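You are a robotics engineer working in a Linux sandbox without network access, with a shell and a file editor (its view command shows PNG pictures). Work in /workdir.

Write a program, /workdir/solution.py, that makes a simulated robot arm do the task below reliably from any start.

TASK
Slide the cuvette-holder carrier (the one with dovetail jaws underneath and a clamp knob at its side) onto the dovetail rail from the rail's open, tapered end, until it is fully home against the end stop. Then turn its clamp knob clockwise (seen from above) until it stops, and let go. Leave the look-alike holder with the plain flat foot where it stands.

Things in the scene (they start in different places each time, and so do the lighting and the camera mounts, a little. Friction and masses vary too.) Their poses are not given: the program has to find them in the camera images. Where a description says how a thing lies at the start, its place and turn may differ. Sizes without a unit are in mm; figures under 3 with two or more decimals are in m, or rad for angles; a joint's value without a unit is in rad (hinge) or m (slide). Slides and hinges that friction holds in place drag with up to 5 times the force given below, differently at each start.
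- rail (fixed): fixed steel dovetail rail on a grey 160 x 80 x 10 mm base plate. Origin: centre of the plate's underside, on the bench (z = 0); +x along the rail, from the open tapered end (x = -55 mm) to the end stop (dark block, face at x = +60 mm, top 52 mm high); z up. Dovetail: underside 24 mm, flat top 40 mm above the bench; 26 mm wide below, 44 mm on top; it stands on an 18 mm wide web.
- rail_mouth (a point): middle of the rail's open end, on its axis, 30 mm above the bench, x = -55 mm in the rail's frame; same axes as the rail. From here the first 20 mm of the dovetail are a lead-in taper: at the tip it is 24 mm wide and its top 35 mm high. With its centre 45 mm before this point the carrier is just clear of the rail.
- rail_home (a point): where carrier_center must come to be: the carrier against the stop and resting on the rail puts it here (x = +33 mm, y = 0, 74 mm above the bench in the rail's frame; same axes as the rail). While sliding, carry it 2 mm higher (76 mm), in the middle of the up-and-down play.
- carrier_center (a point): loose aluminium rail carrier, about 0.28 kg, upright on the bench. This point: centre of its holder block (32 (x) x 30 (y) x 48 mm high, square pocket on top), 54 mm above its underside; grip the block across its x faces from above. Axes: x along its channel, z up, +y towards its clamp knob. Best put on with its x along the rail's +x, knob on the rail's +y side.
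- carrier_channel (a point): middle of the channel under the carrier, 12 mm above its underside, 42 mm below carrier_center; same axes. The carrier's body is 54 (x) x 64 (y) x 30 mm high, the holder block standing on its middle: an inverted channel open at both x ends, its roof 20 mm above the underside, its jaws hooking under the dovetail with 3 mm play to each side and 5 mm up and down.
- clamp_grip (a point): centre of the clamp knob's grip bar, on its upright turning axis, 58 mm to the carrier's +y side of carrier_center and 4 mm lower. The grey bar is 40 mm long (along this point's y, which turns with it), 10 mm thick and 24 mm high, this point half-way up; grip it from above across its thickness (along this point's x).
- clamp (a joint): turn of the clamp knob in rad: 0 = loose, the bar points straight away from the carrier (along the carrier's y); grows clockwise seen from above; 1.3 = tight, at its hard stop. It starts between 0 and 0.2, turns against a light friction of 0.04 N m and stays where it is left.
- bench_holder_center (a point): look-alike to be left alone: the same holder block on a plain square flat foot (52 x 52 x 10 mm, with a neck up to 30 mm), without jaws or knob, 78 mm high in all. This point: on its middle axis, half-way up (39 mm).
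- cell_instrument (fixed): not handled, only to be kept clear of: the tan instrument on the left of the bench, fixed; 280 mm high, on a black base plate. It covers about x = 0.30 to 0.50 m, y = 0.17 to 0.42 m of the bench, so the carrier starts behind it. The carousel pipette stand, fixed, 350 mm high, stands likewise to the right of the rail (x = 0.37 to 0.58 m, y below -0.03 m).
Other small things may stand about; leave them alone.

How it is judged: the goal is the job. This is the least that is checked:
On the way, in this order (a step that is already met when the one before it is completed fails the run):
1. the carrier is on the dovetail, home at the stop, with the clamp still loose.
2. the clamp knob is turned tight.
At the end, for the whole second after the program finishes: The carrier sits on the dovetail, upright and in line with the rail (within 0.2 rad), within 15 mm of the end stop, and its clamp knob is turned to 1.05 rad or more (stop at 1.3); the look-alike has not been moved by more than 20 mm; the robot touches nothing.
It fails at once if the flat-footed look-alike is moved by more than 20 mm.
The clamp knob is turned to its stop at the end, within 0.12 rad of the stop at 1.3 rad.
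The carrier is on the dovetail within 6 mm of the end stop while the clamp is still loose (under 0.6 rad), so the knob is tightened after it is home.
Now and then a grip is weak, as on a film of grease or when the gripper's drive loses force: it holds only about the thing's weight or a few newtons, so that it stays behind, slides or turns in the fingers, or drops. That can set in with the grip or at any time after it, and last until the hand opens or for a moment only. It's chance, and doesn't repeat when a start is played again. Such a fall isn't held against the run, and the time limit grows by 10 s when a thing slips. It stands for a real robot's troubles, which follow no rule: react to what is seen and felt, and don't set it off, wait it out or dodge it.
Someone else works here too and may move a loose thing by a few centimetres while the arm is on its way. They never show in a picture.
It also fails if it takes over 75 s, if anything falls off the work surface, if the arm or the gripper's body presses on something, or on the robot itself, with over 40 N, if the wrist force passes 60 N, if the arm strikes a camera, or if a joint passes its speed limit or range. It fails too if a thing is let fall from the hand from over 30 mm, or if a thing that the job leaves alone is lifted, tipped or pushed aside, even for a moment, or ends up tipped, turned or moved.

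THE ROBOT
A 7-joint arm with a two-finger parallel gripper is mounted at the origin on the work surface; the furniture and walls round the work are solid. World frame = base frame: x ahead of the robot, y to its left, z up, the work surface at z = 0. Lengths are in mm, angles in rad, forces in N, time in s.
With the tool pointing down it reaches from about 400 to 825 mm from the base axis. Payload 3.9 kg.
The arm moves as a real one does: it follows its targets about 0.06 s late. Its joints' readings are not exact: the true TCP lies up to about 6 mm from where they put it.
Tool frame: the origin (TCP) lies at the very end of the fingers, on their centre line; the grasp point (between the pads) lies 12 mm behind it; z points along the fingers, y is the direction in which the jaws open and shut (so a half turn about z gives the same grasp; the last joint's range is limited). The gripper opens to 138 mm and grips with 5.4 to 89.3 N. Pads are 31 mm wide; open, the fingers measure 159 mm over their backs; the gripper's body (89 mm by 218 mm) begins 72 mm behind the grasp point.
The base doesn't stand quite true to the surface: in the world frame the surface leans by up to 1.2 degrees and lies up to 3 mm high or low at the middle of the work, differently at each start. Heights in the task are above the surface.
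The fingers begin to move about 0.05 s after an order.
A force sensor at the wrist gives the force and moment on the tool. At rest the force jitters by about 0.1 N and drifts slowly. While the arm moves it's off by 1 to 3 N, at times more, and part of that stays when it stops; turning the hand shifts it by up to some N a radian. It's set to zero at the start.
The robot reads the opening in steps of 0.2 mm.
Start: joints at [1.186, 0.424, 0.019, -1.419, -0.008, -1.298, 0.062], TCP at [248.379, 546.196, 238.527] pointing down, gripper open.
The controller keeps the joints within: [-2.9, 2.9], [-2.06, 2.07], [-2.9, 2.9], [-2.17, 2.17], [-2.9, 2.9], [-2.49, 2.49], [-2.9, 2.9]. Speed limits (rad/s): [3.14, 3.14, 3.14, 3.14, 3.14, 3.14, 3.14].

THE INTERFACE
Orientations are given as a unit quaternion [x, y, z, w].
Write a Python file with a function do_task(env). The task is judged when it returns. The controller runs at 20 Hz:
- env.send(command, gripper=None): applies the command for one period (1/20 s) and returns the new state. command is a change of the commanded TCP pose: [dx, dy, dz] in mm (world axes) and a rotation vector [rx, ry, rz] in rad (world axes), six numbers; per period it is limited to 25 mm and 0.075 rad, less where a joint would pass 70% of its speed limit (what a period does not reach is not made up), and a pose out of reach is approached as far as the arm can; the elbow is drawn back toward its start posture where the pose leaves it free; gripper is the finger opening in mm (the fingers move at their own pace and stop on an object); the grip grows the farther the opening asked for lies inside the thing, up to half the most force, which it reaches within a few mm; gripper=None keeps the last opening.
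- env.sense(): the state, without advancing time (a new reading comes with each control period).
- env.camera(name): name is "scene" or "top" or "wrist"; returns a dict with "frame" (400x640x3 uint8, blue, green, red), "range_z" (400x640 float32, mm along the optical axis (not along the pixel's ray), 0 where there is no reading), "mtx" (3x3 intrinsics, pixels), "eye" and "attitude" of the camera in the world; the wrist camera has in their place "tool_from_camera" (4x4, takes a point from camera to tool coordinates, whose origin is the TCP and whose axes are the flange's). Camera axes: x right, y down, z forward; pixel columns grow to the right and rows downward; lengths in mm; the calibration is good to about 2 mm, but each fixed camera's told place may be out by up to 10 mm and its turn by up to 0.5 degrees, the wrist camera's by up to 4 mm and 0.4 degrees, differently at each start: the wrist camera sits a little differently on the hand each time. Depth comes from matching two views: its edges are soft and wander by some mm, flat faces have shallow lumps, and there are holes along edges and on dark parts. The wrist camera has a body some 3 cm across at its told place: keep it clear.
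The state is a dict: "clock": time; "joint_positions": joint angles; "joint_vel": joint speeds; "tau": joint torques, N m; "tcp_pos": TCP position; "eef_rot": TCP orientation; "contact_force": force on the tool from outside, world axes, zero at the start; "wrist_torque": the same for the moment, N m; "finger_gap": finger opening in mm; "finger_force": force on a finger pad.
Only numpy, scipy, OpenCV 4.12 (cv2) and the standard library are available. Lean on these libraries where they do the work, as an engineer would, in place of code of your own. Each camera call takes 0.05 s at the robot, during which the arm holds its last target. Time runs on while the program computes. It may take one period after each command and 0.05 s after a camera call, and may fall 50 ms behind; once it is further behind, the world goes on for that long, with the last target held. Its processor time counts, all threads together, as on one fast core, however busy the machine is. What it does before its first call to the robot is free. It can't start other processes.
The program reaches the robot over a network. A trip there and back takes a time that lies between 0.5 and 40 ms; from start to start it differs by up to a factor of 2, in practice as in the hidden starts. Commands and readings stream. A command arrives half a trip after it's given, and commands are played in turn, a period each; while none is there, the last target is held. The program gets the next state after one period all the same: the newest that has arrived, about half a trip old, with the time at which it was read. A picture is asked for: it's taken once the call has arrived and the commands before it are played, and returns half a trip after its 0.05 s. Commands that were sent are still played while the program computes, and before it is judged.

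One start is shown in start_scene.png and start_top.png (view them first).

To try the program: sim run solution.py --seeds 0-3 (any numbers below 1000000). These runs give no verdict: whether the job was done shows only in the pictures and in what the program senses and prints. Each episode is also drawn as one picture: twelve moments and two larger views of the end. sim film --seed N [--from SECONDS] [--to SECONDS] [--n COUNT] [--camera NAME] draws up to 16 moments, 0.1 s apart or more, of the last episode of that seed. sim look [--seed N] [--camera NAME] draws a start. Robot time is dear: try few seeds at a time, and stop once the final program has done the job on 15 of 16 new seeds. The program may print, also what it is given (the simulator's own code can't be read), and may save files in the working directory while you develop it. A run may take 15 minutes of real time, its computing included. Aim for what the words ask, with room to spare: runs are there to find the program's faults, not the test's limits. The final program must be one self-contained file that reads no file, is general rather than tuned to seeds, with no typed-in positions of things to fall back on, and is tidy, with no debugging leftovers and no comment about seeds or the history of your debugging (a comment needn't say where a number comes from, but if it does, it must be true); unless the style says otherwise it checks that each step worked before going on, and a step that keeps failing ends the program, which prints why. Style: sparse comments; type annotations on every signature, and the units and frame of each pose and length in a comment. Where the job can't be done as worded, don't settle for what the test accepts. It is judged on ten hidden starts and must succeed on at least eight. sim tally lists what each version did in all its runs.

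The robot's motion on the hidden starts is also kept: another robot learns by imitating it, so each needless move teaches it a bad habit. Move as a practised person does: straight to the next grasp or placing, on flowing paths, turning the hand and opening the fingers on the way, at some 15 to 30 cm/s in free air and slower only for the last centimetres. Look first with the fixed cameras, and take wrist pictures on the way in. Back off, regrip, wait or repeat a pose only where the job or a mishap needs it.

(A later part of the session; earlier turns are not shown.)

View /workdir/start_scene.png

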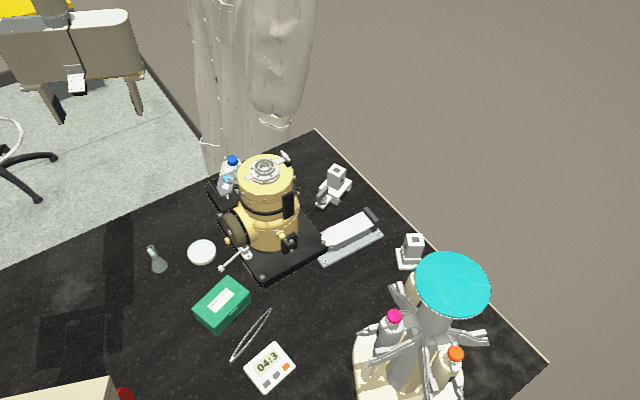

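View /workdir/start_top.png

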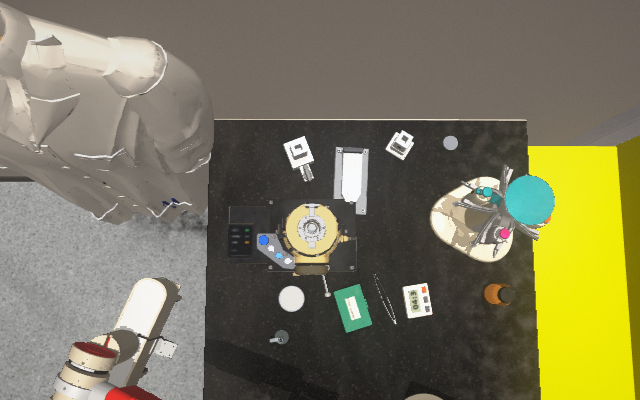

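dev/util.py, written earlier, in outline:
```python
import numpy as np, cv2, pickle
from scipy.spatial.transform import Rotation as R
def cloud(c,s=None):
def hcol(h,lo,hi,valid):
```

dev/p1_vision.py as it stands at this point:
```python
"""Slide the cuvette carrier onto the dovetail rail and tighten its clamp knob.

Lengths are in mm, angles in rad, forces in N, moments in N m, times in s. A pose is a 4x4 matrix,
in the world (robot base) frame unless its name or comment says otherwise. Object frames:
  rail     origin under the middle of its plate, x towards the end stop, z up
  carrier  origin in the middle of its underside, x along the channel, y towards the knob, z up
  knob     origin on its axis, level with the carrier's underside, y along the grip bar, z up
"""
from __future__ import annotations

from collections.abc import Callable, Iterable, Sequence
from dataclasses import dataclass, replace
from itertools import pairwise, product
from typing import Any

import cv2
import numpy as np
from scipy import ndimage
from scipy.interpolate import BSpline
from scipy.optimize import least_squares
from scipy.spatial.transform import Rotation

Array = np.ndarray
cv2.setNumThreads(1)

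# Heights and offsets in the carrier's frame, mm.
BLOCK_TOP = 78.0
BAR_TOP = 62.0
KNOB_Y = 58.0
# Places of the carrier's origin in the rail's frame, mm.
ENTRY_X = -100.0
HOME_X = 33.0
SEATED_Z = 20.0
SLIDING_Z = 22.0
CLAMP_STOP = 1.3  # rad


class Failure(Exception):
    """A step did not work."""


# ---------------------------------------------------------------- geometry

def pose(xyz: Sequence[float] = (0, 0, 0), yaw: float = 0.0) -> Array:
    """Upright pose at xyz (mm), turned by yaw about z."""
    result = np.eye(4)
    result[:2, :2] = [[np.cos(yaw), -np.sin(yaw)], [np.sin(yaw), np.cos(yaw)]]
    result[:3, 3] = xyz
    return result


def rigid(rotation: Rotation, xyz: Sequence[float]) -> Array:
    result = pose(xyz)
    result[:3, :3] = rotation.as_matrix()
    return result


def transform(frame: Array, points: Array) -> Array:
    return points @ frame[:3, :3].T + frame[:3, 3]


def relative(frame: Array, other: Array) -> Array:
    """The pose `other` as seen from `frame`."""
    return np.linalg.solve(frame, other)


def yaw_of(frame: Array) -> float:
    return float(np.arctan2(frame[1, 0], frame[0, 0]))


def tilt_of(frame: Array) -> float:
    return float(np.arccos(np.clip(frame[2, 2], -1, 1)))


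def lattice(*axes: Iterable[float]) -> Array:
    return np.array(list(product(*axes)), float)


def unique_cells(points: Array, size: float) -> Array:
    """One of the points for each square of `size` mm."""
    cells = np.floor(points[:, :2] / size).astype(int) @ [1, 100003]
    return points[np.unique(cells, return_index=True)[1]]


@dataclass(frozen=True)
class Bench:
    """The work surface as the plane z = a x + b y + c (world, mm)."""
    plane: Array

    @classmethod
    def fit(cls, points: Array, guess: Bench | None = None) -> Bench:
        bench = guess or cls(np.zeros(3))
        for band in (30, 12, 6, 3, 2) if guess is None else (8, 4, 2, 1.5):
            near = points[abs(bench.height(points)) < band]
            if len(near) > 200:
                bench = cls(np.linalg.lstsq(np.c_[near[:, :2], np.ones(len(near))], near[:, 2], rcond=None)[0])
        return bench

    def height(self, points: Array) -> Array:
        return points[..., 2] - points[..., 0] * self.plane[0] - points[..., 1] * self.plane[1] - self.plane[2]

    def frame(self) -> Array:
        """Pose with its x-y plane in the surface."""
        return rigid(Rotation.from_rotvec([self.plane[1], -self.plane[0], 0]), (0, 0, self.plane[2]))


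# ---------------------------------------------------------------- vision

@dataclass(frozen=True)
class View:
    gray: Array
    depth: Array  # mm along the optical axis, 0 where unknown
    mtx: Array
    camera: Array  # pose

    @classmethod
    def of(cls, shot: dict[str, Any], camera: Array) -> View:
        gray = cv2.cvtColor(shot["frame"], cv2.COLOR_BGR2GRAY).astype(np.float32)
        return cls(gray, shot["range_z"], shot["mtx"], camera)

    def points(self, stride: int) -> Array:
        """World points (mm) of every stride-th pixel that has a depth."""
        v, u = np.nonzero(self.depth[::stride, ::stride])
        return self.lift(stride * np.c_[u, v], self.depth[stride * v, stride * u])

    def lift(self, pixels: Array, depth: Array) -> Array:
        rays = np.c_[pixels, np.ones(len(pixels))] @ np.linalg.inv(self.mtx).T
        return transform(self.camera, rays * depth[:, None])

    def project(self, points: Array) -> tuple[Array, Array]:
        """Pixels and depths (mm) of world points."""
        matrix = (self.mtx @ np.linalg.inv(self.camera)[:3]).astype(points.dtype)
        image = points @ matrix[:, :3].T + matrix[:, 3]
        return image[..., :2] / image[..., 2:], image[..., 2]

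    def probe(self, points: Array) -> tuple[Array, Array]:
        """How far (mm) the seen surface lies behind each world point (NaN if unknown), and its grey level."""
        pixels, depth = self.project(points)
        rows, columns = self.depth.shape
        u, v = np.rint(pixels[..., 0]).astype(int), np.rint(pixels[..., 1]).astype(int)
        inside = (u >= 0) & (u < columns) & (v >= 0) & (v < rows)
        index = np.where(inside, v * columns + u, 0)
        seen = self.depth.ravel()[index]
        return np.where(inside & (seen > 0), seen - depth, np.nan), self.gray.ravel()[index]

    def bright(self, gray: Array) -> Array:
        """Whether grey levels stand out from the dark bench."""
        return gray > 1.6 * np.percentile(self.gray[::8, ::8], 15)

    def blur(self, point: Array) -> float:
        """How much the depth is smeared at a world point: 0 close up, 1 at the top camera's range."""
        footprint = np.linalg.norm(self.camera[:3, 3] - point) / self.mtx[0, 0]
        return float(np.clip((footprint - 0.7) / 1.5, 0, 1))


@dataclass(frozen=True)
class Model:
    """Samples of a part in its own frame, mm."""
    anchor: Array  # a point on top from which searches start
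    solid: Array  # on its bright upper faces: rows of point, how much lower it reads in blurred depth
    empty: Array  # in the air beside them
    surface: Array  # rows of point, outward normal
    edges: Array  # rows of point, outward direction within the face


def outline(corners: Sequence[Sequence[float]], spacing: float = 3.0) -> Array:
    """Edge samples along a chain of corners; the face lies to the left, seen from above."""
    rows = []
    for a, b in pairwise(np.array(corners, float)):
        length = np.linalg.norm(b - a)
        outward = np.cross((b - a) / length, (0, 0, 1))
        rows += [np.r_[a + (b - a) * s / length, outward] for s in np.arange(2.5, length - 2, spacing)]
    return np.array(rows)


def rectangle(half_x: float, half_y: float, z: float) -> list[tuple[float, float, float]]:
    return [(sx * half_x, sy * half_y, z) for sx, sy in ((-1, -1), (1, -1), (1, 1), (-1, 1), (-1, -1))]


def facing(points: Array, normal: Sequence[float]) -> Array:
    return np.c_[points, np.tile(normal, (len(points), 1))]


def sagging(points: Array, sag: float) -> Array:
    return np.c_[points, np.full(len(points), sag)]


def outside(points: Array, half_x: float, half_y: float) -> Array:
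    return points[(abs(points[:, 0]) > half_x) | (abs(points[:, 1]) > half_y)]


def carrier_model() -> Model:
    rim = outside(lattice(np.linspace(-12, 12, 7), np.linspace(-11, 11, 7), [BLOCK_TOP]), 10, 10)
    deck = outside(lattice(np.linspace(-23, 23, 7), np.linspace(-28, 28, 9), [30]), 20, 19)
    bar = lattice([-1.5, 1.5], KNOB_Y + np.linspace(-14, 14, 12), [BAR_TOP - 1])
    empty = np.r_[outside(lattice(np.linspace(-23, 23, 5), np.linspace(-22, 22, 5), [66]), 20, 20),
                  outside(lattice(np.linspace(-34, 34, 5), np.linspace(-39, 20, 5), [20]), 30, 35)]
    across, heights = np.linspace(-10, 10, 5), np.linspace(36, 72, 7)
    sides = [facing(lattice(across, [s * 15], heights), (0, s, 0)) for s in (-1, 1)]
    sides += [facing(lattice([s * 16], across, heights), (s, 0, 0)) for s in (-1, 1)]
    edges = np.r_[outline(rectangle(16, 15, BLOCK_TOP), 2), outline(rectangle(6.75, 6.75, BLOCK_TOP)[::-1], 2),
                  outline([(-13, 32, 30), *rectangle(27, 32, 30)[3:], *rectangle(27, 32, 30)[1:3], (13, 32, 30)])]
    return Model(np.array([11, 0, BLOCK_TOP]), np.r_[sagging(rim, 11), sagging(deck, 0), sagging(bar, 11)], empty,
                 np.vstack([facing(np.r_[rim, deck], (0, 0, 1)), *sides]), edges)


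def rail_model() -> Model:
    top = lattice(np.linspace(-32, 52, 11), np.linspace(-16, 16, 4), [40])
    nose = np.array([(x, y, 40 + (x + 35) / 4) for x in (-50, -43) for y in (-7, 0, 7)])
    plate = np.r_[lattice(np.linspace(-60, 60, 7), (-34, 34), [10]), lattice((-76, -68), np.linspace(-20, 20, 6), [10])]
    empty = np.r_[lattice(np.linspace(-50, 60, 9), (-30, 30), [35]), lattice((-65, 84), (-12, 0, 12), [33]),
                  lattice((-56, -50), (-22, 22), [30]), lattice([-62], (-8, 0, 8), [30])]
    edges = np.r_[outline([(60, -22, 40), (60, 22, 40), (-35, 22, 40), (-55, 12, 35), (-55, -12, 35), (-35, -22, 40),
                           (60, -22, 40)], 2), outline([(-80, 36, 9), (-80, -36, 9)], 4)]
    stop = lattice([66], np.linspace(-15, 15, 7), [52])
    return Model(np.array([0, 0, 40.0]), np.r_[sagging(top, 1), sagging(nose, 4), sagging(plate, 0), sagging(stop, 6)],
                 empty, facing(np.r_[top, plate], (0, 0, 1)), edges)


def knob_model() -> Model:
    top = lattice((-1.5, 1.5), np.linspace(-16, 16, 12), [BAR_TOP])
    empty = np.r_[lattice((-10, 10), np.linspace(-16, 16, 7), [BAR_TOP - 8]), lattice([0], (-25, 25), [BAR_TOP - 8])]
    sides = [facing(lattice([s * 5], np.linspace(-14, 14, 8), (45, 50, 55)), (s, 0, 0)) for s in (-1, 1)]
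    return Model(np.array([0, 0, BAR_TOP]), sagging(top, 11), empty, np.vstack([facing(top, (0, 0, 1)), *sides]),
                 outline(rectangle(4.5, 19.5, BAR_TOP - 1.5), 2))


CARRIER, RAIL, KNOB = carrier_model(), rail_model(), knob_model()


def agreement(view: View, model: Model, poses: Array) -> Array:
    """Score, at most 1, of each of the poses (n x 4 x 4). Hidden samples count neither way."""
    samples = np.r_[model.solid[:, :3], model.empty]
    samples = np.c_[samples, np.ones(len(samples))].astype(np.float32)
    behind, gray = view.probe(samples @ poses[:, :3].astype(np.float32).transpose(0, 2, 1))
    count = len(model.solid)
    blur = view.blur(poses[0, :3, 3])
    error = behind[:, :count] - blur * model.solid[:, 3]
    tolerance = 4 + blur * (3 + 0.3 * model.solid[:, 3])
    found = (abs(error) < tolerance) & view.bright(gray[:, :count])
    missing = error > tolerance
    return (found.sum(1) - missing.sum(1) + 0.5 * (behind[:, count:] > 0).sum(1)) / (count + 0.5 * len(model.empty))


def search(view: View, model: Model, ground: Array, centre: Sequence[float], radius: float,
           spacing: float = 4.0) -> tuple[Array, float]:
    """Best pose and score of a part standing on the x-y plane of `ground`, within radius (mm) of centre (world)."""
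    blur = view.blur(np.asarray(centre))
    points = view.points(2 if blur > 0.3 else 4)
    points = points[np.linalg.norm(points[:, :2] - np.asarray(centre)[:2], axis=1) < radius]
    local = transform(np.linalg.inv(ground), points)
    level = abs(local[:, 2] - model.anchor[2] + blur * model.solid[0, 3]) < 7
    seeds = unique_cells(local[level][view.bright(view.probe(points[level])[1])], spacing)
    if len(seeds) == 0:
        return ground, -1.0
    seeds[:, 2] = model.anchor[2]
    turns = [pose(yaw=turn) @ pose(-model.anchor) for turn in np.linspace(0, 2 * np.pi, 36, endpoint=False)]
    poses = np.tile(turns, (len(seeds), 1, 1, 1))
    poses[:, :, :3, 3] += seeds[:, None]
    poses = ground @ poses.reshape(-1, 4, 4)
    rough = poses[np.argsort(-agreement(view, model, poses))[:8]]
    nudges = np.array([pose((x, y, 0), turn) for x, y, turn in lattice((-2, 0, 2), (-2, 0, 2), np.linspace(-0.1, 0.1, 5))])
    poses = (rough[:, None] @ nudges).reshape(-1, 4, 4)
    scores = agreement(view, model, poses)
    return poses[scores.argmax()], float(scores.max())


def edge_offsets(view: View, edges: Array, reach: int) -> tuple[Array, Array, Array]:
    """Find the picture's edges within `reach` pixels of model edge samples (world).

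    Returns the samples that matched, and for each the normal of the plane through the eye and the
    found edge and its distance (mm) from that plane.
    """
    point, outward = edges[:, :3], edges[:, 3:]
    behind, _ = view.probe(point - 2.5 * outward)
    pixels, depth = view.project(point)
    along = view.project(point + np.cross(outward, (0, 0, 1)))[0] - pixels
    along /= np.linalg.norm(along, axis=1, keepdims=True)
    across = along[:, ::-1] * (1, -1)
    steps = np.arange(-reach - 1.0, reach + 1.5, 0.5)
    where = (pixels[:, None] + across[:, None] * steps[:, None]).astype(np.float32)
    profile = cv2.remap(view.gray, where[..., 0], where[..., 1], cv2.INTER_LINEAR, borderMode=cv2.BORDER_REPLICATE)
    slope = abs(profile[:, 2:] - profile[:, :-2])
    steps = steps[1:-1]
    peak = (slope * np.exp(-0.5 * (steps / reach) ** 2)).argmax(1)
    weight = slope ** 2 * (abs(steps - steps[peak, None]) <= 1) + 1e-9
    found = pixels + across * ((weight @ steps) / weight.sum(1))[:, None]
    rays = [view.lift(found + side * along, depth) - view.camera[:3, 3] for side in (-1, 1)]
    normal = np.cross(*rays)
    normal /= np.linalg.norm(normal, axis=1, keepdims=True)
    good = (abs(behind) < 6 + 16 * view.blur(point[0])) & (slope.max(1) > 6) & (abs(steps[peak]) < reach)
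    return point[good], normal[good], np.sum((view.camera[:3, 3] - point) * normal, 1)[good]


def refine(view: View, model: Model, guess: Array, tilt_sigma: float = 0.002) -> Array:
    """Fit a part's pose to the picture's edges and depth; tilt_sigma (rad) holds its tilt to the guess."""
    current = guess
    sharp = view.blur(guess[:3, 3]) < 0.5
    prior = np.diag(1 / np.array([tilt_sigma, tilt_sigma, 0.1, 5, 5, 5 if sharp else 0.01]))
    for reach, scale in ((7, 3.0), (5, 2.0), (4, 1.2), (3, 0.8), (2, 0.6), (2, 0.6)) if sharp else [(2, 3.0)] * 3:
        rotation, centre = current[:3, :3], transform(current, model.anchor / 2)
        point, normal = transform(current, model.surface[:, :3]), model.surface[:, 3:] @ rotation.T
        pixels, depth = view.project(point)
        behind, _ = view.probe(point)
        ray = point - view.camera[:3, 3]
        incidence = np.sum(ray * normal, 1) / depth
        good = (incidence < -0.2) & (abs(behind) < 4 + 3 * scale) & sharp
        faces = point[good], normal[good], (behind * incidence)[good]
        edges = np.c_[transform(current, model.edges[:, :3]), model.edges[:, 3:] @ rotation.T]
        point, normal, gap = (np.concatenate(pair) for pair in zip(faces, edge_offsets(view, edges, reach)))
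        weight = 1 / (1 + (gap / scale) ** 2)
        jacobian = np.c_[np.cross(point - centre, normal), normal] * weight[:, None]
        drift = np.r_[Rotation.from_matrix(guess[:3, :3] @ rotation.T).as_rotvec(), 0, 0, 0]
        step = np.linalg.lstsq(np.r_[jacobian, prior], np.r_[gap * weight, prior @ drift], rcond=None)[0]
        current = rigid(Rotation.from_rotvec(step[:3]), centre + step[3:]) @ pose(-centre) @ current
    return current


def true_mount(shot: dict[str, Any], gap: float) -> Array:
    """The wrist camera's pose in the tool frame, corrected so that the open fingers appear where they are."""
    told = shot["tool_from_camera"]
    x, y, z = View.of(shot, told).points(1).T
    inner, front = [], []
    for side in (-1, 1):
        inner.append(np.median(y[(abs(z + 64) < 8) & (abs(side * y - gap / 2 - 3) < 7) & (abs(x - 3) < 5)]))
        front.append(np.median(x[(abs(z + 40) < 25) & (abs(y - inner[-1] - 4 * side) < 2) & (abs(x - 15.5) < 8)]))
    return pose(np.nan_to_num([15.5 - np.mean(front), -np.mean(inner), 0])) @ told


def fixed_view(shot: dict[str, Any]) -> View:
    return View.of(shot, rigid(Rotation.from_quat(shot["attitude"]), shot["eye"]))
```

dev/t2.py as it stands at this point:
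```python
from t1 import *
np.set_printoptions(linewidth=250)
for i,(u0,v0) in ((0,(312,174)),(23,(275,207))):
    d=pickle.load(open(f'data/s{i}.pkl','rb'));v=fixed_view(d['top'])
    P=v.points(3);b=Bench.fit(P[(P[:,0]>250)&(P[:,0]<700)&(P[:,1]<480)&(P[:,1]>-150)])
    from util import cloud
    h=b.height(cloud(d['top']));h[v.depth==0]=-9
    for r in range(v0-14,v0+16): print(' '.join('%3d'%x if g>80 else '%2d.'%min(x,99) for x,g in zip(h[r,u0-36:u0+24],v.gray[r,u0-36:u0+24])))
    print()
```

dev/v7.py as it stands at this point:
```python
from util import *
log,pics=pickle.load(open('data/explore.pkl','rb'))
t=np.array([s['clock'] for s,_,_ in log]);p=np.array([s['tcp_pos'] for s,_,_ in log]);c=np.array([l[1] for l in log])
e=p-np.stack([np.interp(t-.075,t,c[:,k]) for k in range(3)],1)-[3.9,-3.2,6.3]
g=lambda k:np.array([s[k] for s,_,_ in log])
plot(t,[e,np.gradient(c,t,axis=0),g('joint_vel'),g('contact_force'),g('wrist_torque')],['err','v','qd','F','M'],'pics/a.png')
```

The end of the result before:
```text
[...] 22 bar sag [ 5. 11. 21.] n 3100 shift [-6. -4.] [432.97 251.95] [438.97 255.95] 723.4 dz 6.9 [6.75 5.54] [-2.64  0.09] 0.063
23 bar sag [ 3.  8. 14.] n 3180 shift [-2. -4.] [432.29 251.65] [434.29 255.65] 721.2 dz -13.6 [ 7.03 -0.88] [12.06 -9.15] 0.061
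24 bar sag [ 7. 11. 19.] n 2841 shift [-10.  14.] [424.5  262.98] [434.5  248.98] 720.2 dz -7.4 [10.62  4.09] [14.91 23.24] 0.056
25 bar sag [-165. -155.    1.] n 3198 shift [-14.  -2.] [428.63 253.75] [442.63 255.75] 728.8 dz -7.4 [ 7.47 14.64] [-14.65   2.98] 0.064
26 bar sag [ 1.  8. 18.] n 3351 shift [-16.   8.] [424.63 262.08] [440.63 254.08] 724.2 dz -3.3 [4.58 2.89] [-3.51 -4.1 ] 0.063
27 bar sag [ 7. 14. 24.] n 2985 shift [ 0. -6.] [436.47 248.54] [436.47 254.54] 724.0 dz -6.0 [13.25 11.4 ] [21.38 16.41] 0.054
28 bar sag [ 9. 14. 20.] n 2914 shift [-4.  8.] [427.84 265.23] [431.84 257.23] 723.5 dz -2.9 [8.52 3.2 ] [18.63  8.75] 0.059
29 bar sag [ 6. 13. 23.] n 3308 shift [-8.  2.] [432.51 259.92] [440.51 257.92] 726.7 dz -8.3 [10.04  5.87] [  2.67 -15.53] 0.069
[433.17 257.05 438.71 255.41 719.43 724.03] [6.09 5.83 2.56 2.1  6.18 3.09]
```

```bash
cd /workdir; export OMP_NUM_THREADS=1 OPENBLAS_NUM_THREADS=1
python - <<'E'
f='dev/p1_vision.py';s=open(f).read()
s=s.replace("sagging(bar, 11)","sagging(bar, 15)").replace("(3 + 0.3 * model","(3 + 0.5 * model")
s+='''

def registered(top: View, wrist: View) -> tuple[View, Bench]:
    """The top view moved to agree with the wrist view, whose place is known better, and the bench in it."""
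    points = top.points(3)
    bench = Bench.fit(points[points[:, 0] < np.percentile(points[abs(points[:, 2]) < 30, 0], 95)])
    near = wrist.points(3)
    near = near[abs(near[:, 2]) < 120]
    heights = Bench.fit(near).height(near)
    near, heights = near[heights > -10], heights[heights > -10]
    rise = np.median(bench.height(near) - heights)
    near[:, 2] += heights - bench.height(near)
    shifts = lattice(np.arange(-24, 25, 2), np.arange(-24, 25, 2), [0])
    behind, _ = top.probe((unique_cells(near, 6) - shifts[:, None]).astype(np.float32))
    shift = shifts[np.nanmean(np.minimum(abs(behind), 15) ** 2, 1).argmin()] + (0, 0, rise)
    return replace(top, camera=pose(shift) @ top.camera), Bench(bench.plane + (0, 0, rise))
'''
open(f,'w').write(s)
E
cat > dev/p2_plan.py <<'E'
from p1_vision import *
# ---------------------------------------------------------------- clearance

# A hand configuration is (x, y, z, yaw, lean, roll): the TCP in the world (mm) and z-y-x Euler angles from
# pointing down. Yaw is the heading of the camera's side; a positive lean tips the hand towards that side.
DOWN = np.diag([1.0, -1.0, -1.0])


def hand_poses(configs: Array) -> Array:
    flat = configs.reshape(-1, 6)
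    poses = np.tile(np.eye(4), (len(flat), 1, 1))
    poses[:, :3, :3] = Rotation.from_euler("ZYX", flat[:, 3:]).as_matrix() @ DOWN
    poses[:, :3, 3] = flat[:, :3]
    return poses.reshape(*configs.shape[:-1], 4, 4)


def hand_configs(poses: Array) -> Array:
    """Inverse of hand_poses, with the yaw in the turn that the last joint can reach."""
    flat = poses.reshape(-1, 4, 4)
    angles = Rotation.from_matrix(flat[:, :3, :3] @ DOWN).as_euler("ZYX")
    bearing = np.arctan2(flat[:, 1, 3], flat[:, 0, 3])
    angles[:, 0] = bearing + (angles[:, 0] - bearing + np.pi) % (2 * np.pi) - np.pi
    return np.c_[flat[:, :3, 3], angles].reshape(*poses.shape[:-2], 6)


def balls(centres: Array, radius: float) -> Array:
    return np.c_[centres, np.full(len(centres), radius)]


def hand_balls(gap: float) -> Array:
    """Rows of centre (tool frame) and radius, mm, that cover the hand."""
    ends = lattice([0], (-80, 80), (-118, -146, -174))
    rim = np.array([(18 * np.sin(a), s * (80 + 18 * np.cos(a)), z)
                    for a in (-1.57, -0.8, 0, 0.8, 1.57) for s in (-1, 1) for z in (-104, -186)])
    return np.vstack([
        balls(lattice((-10, 10), (-gap / 2 - 5, gap / 2 + 5), (-5, -22, -45, -70)), 6.5),
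        balls(lattice([0], (-gap / 2 - 24, gap / 2 + 24), [-97]), 17),
        balls(np.r_[ends, lattice([0], np.linspace(-53, 53, 5), (-120, -146, -172))], 32),
        balls(np.r_[rim, lattice((-18, 18), np.linspace(-48, 48, 4), [-104])], 13),
        balls(np.array([(-44, -5, -108.0)]), 18),  # connector
        balls(np.array([(82, -10, -186.0), (52, -10, -186)]), 24),  # wrist camera
        balls(lattice([0], [0], (-215, -250, -285)), 33)])


# Rows of centre (carrier frame) and radius, mm, that cover the carrier.
CARRIER_BALLS = np.vstack([balls(lattice((-22, 0, 22), (-27, 0, 27), [5]), 6),
                           balls(lattice((-22, 22), (-27, 27), [25]), 6),
                           balls(lattice((-6, 6), (48, 65), [24]), 6),
                           balls(lattice([0], (58, 73), (43, 57)), 6)])


def arm_balls(poses: Array) -> tuple[Array, Array]:
    """World centres (mm) of balls along the wrist and forearm, and the last joint's angle, for TCP poses."""
    wrist = poses[..., :3, 3] - 345 * poses[..., :3, 2]
    forearm = wrist * (1, 1, 0)
    forearm = 0.95 * forearm / np.linalg.norm(forearm, axis=-1, keepdims=True) - (0, 0, 0.3)
    axis = np.cross(forearm, poses[..., :3, 2])
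    axis /= np.linalg.norm(axis, axis=-1, keepdims=True)
    angle = np.arctan2(np.sum(axis * poses[..., :3, 0], -1), -np.sum(axis * poses[..., :3, 1], -1))
    centres = [wrist + s * axis for s in (-15, 25, 62)] + [wrist - s * forearm for s in (60, 120, 180, 240)]
    return np.stack(centres, -2), angle


class Obstacles:
    """Everything on the bench but the carrier, as a height map and its signed distance field."""
    CELL = 5.0  # mm
    CORNER = np.array([210.0, -190.0, -10.0])  # world x, y and height above the bench of the first cell, mm
    SHAPE = (112, 164, 88)

    def __init__(self, bench: Bench, points: Array) -> None:
        self.bench = bench
        heights = self.raster(points)
        unseen = np.isinf(heights)
        nearest = ndimage.distance_transform_edt(unseen, return_distances=False, return_indices=True)
        behind_wall = ndimage.maximum_filter(heights, 5)[tuple(nearest)] > 420
        self.heights = np.maximum(np.where(unseen & behind_wall, 600, heights), 0)
        self.field = self.distances()

    def raster(self, points: Array) -> Array:
        cells = np.rint((points[:, :2] - self.CORNER[:2]) / self.CELL).astype(int)
        inside = np.all((cells >= 0) & (cells < self.SHAPE[:2]), 1)
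        heights = np.full(self.SHAPE[:2], -np.inf)
        np.maximum.at(heights, tuple(cells[inside].T), self.bench.height(points[inside]))
        return heights

    def add(self, points: Array) -> None:
        self.heights = np.maximum(self.heights, self.raster(points))
        self.field = self.distances()

    def distances(self) -> Array:
        levels = self.CORNER[2] + self.CELL * np.arange(self.SHAPE[2])
        above = (levels[:, None, None] - self.heights).astype(np.float32)
        solid = (above <= 0).astype(np.uint8)
        outer = np.array([cv2.distanceTransform(1 - layer, cv2.DIST_L2, 5) for layer in solid]).clip(0, 40)
        inner = np.array([cv2.distanceTransform(layer, cv2.DIST_L2, 5) for layer in solid]).clip(0, 40)
        flat = outer ** 2
        squared = flat.copy()
        for drop in range(1, 13):
            np.minimum(squared[drop:], flat[:-drop] + (drop - 0.5) ** 2, out=squared[drop:])
        outer = np.minimum(self.CELL * np.sqrt(squared), above)
        return np.where(solid, np.maximum(self.CELL * (1 - inner), above), outer).transpose(1, 2, 0).copy()

    def distance(self, points: Array) -> Array:
        """Signed distance (mm) of world points from the nearest obstacle."""
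        index = (np.stack([points[..., 0], points[..., 1], self.bench.height(points)]).T - self.CORNER).T / self.CELL
        return ndimage.map_coordinates(self.field, index, order=1, mode="nearest")

    def clearances(self, poses: Array, shape: Array) -> Array:
        """Clearance (mm) of each ball of `shape` (tool frame) and of the arm, for each TCP pose."""
        centres = shape[:, :3] @ np.swapaxes(poses[..., :3, :3], -1, -2) + poses[..., None, :3, 3]
        arm, _ = arm_balls(poses)
        return np.concatenate([self.distance(centres) - shape[:, 3], self.distance(arm) - 48], -1)


def scenery(view: View, stride: int, bench: Bench, tcp: Array, carrier: Array) -> Array:
    """World points of a view without the robot and the carrier."""
    points = view.points(stride)
    points = points[bench.height(points) < 520]
    x, y, z = transform(np.linalg.inv(carrier), points).T
    halo = 5 + 6 * view.blur(carrier[:3, 3])
    own = (z < 90) & (((abs(x) < 27 + halo) & (abs(y) < 32 + halo)) | ((abs(x) < 13 + halo) & (abs(y - 55) < 24 + halo)))
    x, y, z = transform(np.linalg.inv(tcp), points).T
    own |= (z < 12) & (abs(x + 10) < 55) & (abs(y) < 130)
    heading = tcp[:2, 3] / np.linalg.norm(tcp[:2, 3])
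    own |= (points[:, 2] > tcp[2, 3] + 140) & (abs(points[:, :2] @ (-heading[1], heading[0])) < 140) \
        & (points[:, :2] @ heading < np.linalg.norm(tcp[:2, 3]) + 100) & (view.camera[2, 3] > 700)
    return points[~own]


def grip(turn: float, lean: float, height: float) -> Array:
    """TCP pose in a part's frame with the grasp point on its z axis at `height` (mm)."""
    return hand_poses(np.array([0, 0, height, turn, lean, 0])) @ pose((0, 0, 12))
E
cat > dev/t5.py <<'E'
from p2_plan import *
import pickle,time,sys
from util import hcol
np.set_printoptions(precision=2,suppress=True,linewidth=200)
def load(i):
    d=pickle.load(open(f'data/s{i}.pkl','rb'));s=d['s'];tool=rigid(Rotation.from_quat(s['eef_rot']),s['tcp_pos'])
    v,b=registered(fixed_view(d['top']),View.of(d['wrist'],tool@true_mount(d['wrist'],137.5)))
    r=refine(v,RAIL,search(v,RAIL,b.frame(),(560,180,0),330,6)[0]);c=refine(v,CARRIER,search(v,CARRIER,b.frame(),(560,180,0),330)[0])
    t=time.process_time();o=Obstacles(b,scenery(v,1,b,tool,c));return tool,r,c,o,time.process_time()-t
if __name__=='__main__':
  tiles=[]
  for i in range(30):
    tool,r,c,o,t=load(i)
    if i<6: tiles.append(cv2.resize(hcol(o.heights,0,300,o.heights>-1)[::-1,::-1],None,fx=4,fy=4,interpolation=0))
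    G=lattice(np.radians([90,-90,0,180]),np.radians(np.arange(-40,41,10)));Gs=np.array([grip(a,l,64) for a,l in G])
    sh=hand_balls(50)[8*2:]
    def cl(P):
        cc=o.clearances(P,sh).min(-1);return np.where(abs(arm_balls(P)[1])>2.65,-99,cc)
    pick=cl(c@Gs);xs=np.linspace(-100,33,20)
    S=np.stack([cl(r@pose((x,0,22))@Gs) for x in xs],1)
    A=np.minimum(pick,S.min(1));a=A.argmax()
    first=np.minimum.accumulate(S,1);second=np.minimum.accumulate(S[:,::-1],1)[:,::-1].max(0)
    B=np.minimum(np.minimum(first,pick[:,None]),second)[:,12:];b=np.unravel_index(B.argmax(),B.shape)
    C=min(pick.max(),np.minimum(first,second)[:,12:].max())
    car=np.array([(o.distance(transform(r@pose((x,0,22)),CARRIER_BALLS[-4:,:3]))-6).min() for x in xs])
    K=lattice(np.radians([90,40,30,0,-30,-40,-90]),np.radians(np.arange(-40,41,10)));Ks=np.array([grip(a,l,55) for a,l in K])
    kc=np.stack([cl(r@pose((33,58,20),-a)@Ks) for a in np.linspace(0.05,1.4,10)],1).min(1).reshape(7,9)
    print(f'{i:2d} t{t:.2f} yaw{yaw_of(c):5.2f} pick {pick.max():4.0f} | A {A[a]:4.0f}',np.degrees(G[a]).round(),f'| B {B.max():4.0f}',np.degrees(G[b[0]]).round(),f'| C {C:4.0f} | bar {car.min():4.0f}@{xs[car.argmin()]:.0f} | knob0 {kc[0,4]:.0f}',kc.max(1).round())
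  cv2.imwrite('pics/a.png',np.vstack([np.hstack(tiles[i*3:i*3+3]) for i in range(2)]))
  for yaw,p in((1.15,(244,549,232)),(1.57,(604,297,166)),(-1.57,(564,58,135))): print(arm_balls(hand_poses(np.array([*p,yaw,0,0])))[1])
  print(arm_balls(hand_poses(np.array([564,0,135,0,0,0])))[0])
E
python dev/t5.py
```

View /workdir/pics/a.png

```text
 0 t0.06 yaw-0.38 pick   27 | A    8 [  0. -10.] | B   22 [0. 0.] | C   27 | bar   17@-93 | knob0 -21 [-11.  32.  17. -19. -22. -22. -99.]
 1 t0.05 yaw-1.78 pick   14 | A   -2 [-90. -10.] | B   -2 [-90. -10.] | C   14 | bar   -2@-93 | knob0 -1 [  1.  14.  21.  11.  -1.  -2. -99.]
 2 t0.05 yaw-2.39 pick   36 | A   17 [90.  0.] | B   17 [90.  0.] | C   36 | bar   20@-86 | knob0 18 [ 18.  22.  30.  51.  38.  32. -99.]
 3 t0.05 yaw-1.31 pick   26 | A    6 [90.  0.] | B    6 [90.  0.] | C   26 | bar  -18@-72 | knob0 -58 [-58. -16.  -4.  19.  -6. -19. -99.]
 4 t0.05 yaw-0.24 pick    4 | A  -27 [90.  0.] | B  -13 [ 0. 20.] | C    4 | bar  -22@-100 | knob0 4 [  4.  24.  19.   5.   4.   5. -99.]
 5 t0.06 yaw-3.06 pick   19 | A    2 [-90. -40.] | B    2 [-90. -40.] | C   19 | bar   31@-65 | knob0 9 [ 14.  44.  38.  15.   9.   9. -99.]
 6 t0.06 yaw-0.38 pick   14 | A   -8 [-90. -20.] | B   -5 [ 0. 20.] | C   14 | bar   -6@-100 | knob0 5 [  5.  20.  31.  22.  13.   5. -99.]
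 7 t0.06 yaw-2.50 pick   24 | A  -18 [90.  0.] | B  -18 [90.  0.] | C   24 | bar  -10@-51 | knob0 -42 [-42. -12.   1.  35.   9.  -4. -99.]
 8 t0.05 yaw 0.84 pick   22 | A   22 [-90. -20.] | B   22 [-90. -20.] | C   22 | bar   35@-86 | knob0 17 [ 17.  17.  20.  37.  45.  38. -99.]
 9 t0.06 yaw-2.75 pick   18 | A  -22 [-90. -30.] | B  -22 [-90. -30.] | C   18 | bar   -9@-100 | knob0 2 [  2.   9.  19.  24.   7.   6. -99.]
10 t0.06 yaw-1.26 pick   18 | A  -14 [  0. -10.] | B   18 [90.  0.] | C   18 | bar    4@5 | knob0 -32 [-21.  23.  10. -27. -33. -33. -99.]
11 t0.06 yaw 2.70 pick   37 | A    2 [ 0. 10.] | B    4 [ 0. 30.] | C   37 | bar   -6@-86 | knob0 -4 [ -4.  12.  16.  41.  29.  14. -99.]
12 t0.06 yaw 0.85 pick   25 | A    7 [  0. -10.] | B    7 [  0. -10.] | C   25 | bar   15@-100 | knob0 -25 [-16.  31.  17. -20. -26. -26. -99.]
13 t0.06 yaw 1.06 pick   28 | A    5 [0. 0.] | B   16 [ 90. -20.] | C   28 | bar    5@26 | knob0 -3 [  2.  35.  31.   3.  -3.  -4. -99.]
14 t0.06 yaw 0.64 pick   40 | A   11 [ 90. -10.] | B   11 [ 90. -10.] | C   40 | bar    4@-100 | knob0 7 [  7.   8.  13.  31.  18.  13. -99.]
15 t0.06 yaw 2.69 pick   25 | A  -14 [  0. -20.] | B  -14 [  0. -20.] | C   25 | bar   -5@-100 | knob0 5 [  5.  19.  24.  32.  19.   8. -99.]
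16 t0.06 yaw-0.55 pick   25 | A  -23 [  0. -10.] | B   -2 [90. 30.] | C   18 | bar    4@12 | knob0 -32 [-28.  25.  18. -28. -33. -33. -99.]
17 t0.06 yaw-1.76 pick   41 | A   -4 [  0. -10.] | B    5 [0. 0.] | C   14 | bar   42@12 | knob0 -42 [-31.  22.  14. -28. -42. -42. -99.]
18 t0.05 yaw 1.97 pick   19 | A    3 [  0. -30.] | B    3 [  0. -30.] | C   19 | bar   -1@-100 | knob0 5 [  5.  13.  19.  43.  21.  19. -99.]
19 t0.05 yaw 2.72 pick   32 | A    9 [ 90. -10.] | B    9 [ 90. -10.] | C   32 | bar  -27@-100 | knob0 -15 [-15.  13.  24.   6. -11. -15. -99.]
20 t0.05 yaw-2.20 pick   38 | A   25 [-90. -30.] | B   25 [-90. -30.] | C   38 | bar   41@-100 | knob0 1 [  1.   3.   9.  33.  38.  28. -99.]
21 t0.05 yaw-1.08 pick    4 | A  -12 [90. 10.] | B  -12 [90. 10.] | C    4 | bar   -6@-100 | knob0 12 [ 12.  24.  25.  21.  16.  15. -99.]
22 t0.06 yaw 2.86 pick   19 | A    5 [  0. -10.] | B    5 [  0. -10.] | C   19 | bar   13@-100 | knob0 10 [ 10.  14.  24.  36.  23.  25. -99.]
23 t0.06 yaw 0.24 pick   19 | A  -19 [0. 0.] | B   -4 [ 0. 10.] | C   19 | bar  -11@-100 | knob0 -21 [-15.  23.  10. -18. -22. -22. -99.]
24 t0.06 yaw-2.38 pick   20 | A  -24 [90. 20.] | B  -24 [90. 20.] | C   20 | bar  -30@-93 | knob0 -28 [-28.  12.  16.   3. -17. -23. -99.]
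25 t0.06 yaw 1.23 pick   28 | A   16 [ 90. -10.] | B   16 [ 90. -10.] | C   25 | bar   37@-2 | knob0 21 [ 27.  51.  48.  27.  19.  19. -99.]
26 t0.06 yaw 1.36 pick   29 | A  -19 [90. 10.] | B   13 [ 90. -10.] | C   18 | bar   40@-37 | knob0 -17 [-17.  37.  34.  -5. -17. -17. -99.]
27 t0.05 yaw-0.42 pick   22 | A  -19 [ 90. -20.] | B   16 [90.  0.] | C   22 | bar   -5@-100 | knob0 -23 [-17.  23.  13. -15. -23. -23. -99.]
28 t0.06 yaw-2.64 pick   47 | A  -17 [90.  0.] | B  -17 [90.  0.] | C   28 | bar  -24@-100 | knob0 -0 [ -0.  22.  16.  -3.  -4.  -3. -99.]
29 t0.05 yaw-1.50 pick   16 | A  -20 [90.  0.] | B  -12 [90.  0.] | C   16 | bar   -6@-93 | knob0 -28 [-16.  21.   8. -21. -28. -28. -99.]
-0.002571997215667417
1.1129968114898836
-1.672476647918945
[[564. -15. 480.]
 [564.  25. 480.]
 [564.  62. 480.]
 [507.   0. 498.]
 [450.   0. 516.]
 [393.   0. 534.]
 [336.   0. 552.]]
```

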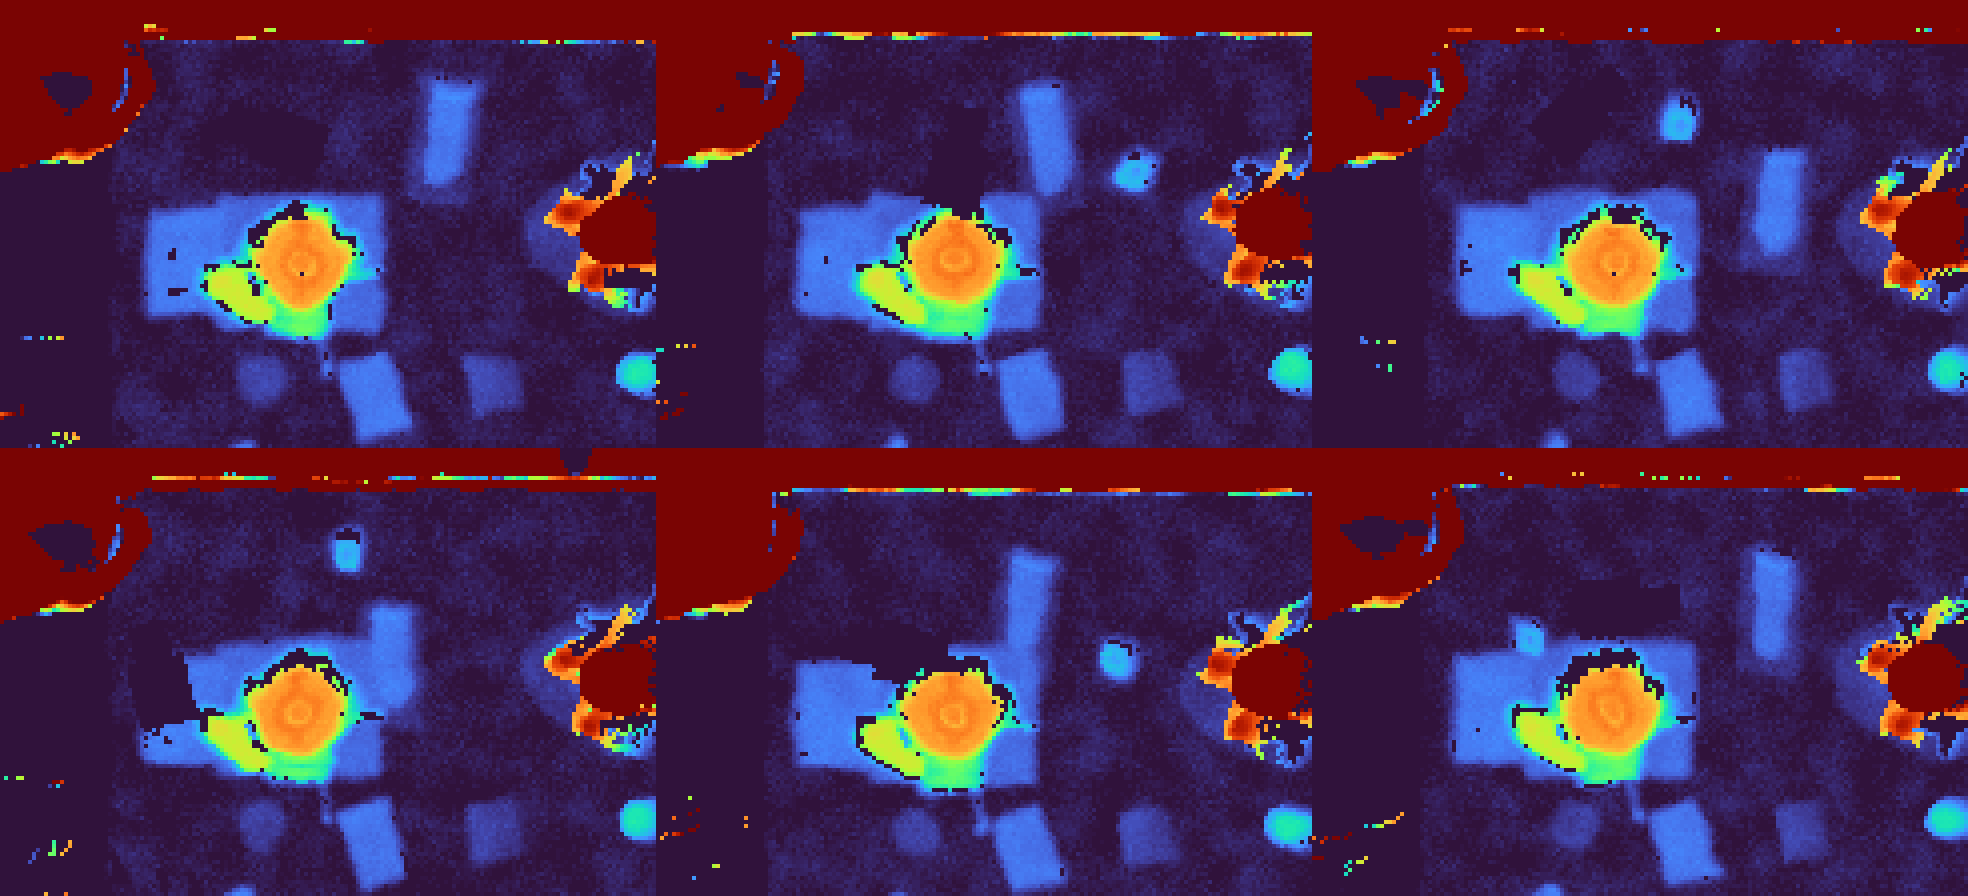

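```bash
cd /workdir; export OMP_NUM_THREADS=1 OPENBLAS_NUM_THREADS=1
cat > dev/t6.py <<'E'
from t5 import *
log,pics=pickle.load(open('data/explore.pkl','rb'))
Q=np.array([s['joint_positions'] for s,_,_ in log])[::3];P=np.array([s['tcp_pos'] for s,_,_ in log])[::3];Rr=Rotation.from_quat([s['eef_rot'] for s,_,_ in log][::3])
def fk(x,q,sg):
    T=np.eye(4);out=[]
    offs=[(0,0,0),(x[0],0,x[1]),(0,0,0),(x[2],0,x[3]),(x[4],0,0),(0,0,x[5]),(x[6],0,0)]
    for k in range(7):
        T=T@pose(offs[k])@rigid(Rotation.from_euler('zy'[k%2],q[k]*sg[k]),(0,0,0));out.append(T[:3,3])
    return (T@pose((0,0,x[7])))[:3,3],out
sg=[1,1,1,-1,1,-1,1]
r=least_squares(lambda x:np.concatenate([fk(x,q,sg)[0]-p for q,p in zip(Q,P)]),[0,350,0,400,0,400,0,345]);print(r.x,np.abs(r.fun).max())
for q4 in (-2.17,-2.1,-2.0,-1): o=fk(r.x,[0,0,0,q4,0,0,0],sg)[1];print(q4,np.linalg.norm(o[5]-o[1]))
blk=replace(CARRIER,solid=CARRIER.solid[CARRIER.solid[:,2]>70],edges=CARRIER.edges[CARRIER.edges[:,2]>70])
for i in (10,12,13,16,27,7,2):
    tool,r,c,o,t=load(i);d=pickle.load(open(f'data/s{i}.pkl','rb'));v,b=registered(fixed_view(d['top']),View.of(d['wrist'],tool@true_mount(d['wrist'],137.5)))
    L=refine(v,blk,search(v,blk,b.frame(),transform(r,np.array([30,100,0.])),60)[0]);rel=relative(r,L)
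    print(i,rel[:2,3],round(yaw_of(rel),2),transform(rel,np.array(rectangle(16,15,0)))[:,1].min())
E
python dev/t6.py
```

```text
[-88.33 281.61  -2.73 521.67  48.16 418.13 -75.68 359.57] 36.86967730296439
-2.17 400.0329634304691
-2.1 428.7707283391605
-2.0 469.14301617472665
-1 800.4126262669305
10 [13.21 94.1 ] -0.29 75.13545024514283
12 [ 16.33 132.3 ] 0.19 114.53779203245125
13 [12.41 97.37] 3.13 82.23381861845282
16 [ 17.75 101.2 ] -1.27 81.44415918007178
27 [  8.65 105.51] -1.8 86.49494240811356
7 [ 91.97 106.61] 1.78 87.78441393217867
2 [ 86.5  133.08] -1.87 113.34208094812118
```

```bash
cd /workdir; export OMP_NUM_THREADS=1 OPENBLAS_NUM_THREADS=1
cat > dev/t7.py <<'E'
from t5 import *
log,pics=pickle.load(open('data/explore.pkl','rb'))
Q=np.array([s['joint_positions'] for s,_,_ in log])[::5];P=np.array([s['tcp_pos'] for s,_,_ in log])[::5];Rr=Rotation.from_quat([s['eef_rot'] for s,_,_ in log][::5])
for sg in product((1,-1),repeat=5):
    sg=[1,1,*sg];Rm=Rotation.identity(len(Q));Rs=[]
    for k in range(7): Rm=Rm*Rotation.from_euler('zy'[k%2],Q[:,k]*sg[k]);Rs.append(Rm.as_matrix())
    e=(Rm.inv()*Rr);sp=(e*e[0].inv()).magnitude().max()
    if sp<0.05:
        print(sg,sp,e[0].as_rotvec())
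        A=np.concatenate([np.tile(np.eye(3),(len(Q),1,1))]+Rs,2).reshape(-1,24);x=np.linalg.lstsq(A,P.ravel(),rcond=1e-6)[0];print(x.reshape(8,3),abs(A@x-P.ravel()).max())
E
python dev/t7.py
```

```text
[1, 1, 1, -1, 1, -1, 1] 4.945788318687012e-16 [-0.    0.    3.14]
[[ -0.     0.   116.95]
 [  0.    32.8  116.95]
 [ -0.    32.8  250.95]
 [  0.   -28.52 250.95]
 [  0.   -28.52 203.06]
 [ -0.   -20.69 203.06]
 [ -0.   -20.69 171.42]
 [  0.    -0.   171.42]] 8.597567102697212e-13
```

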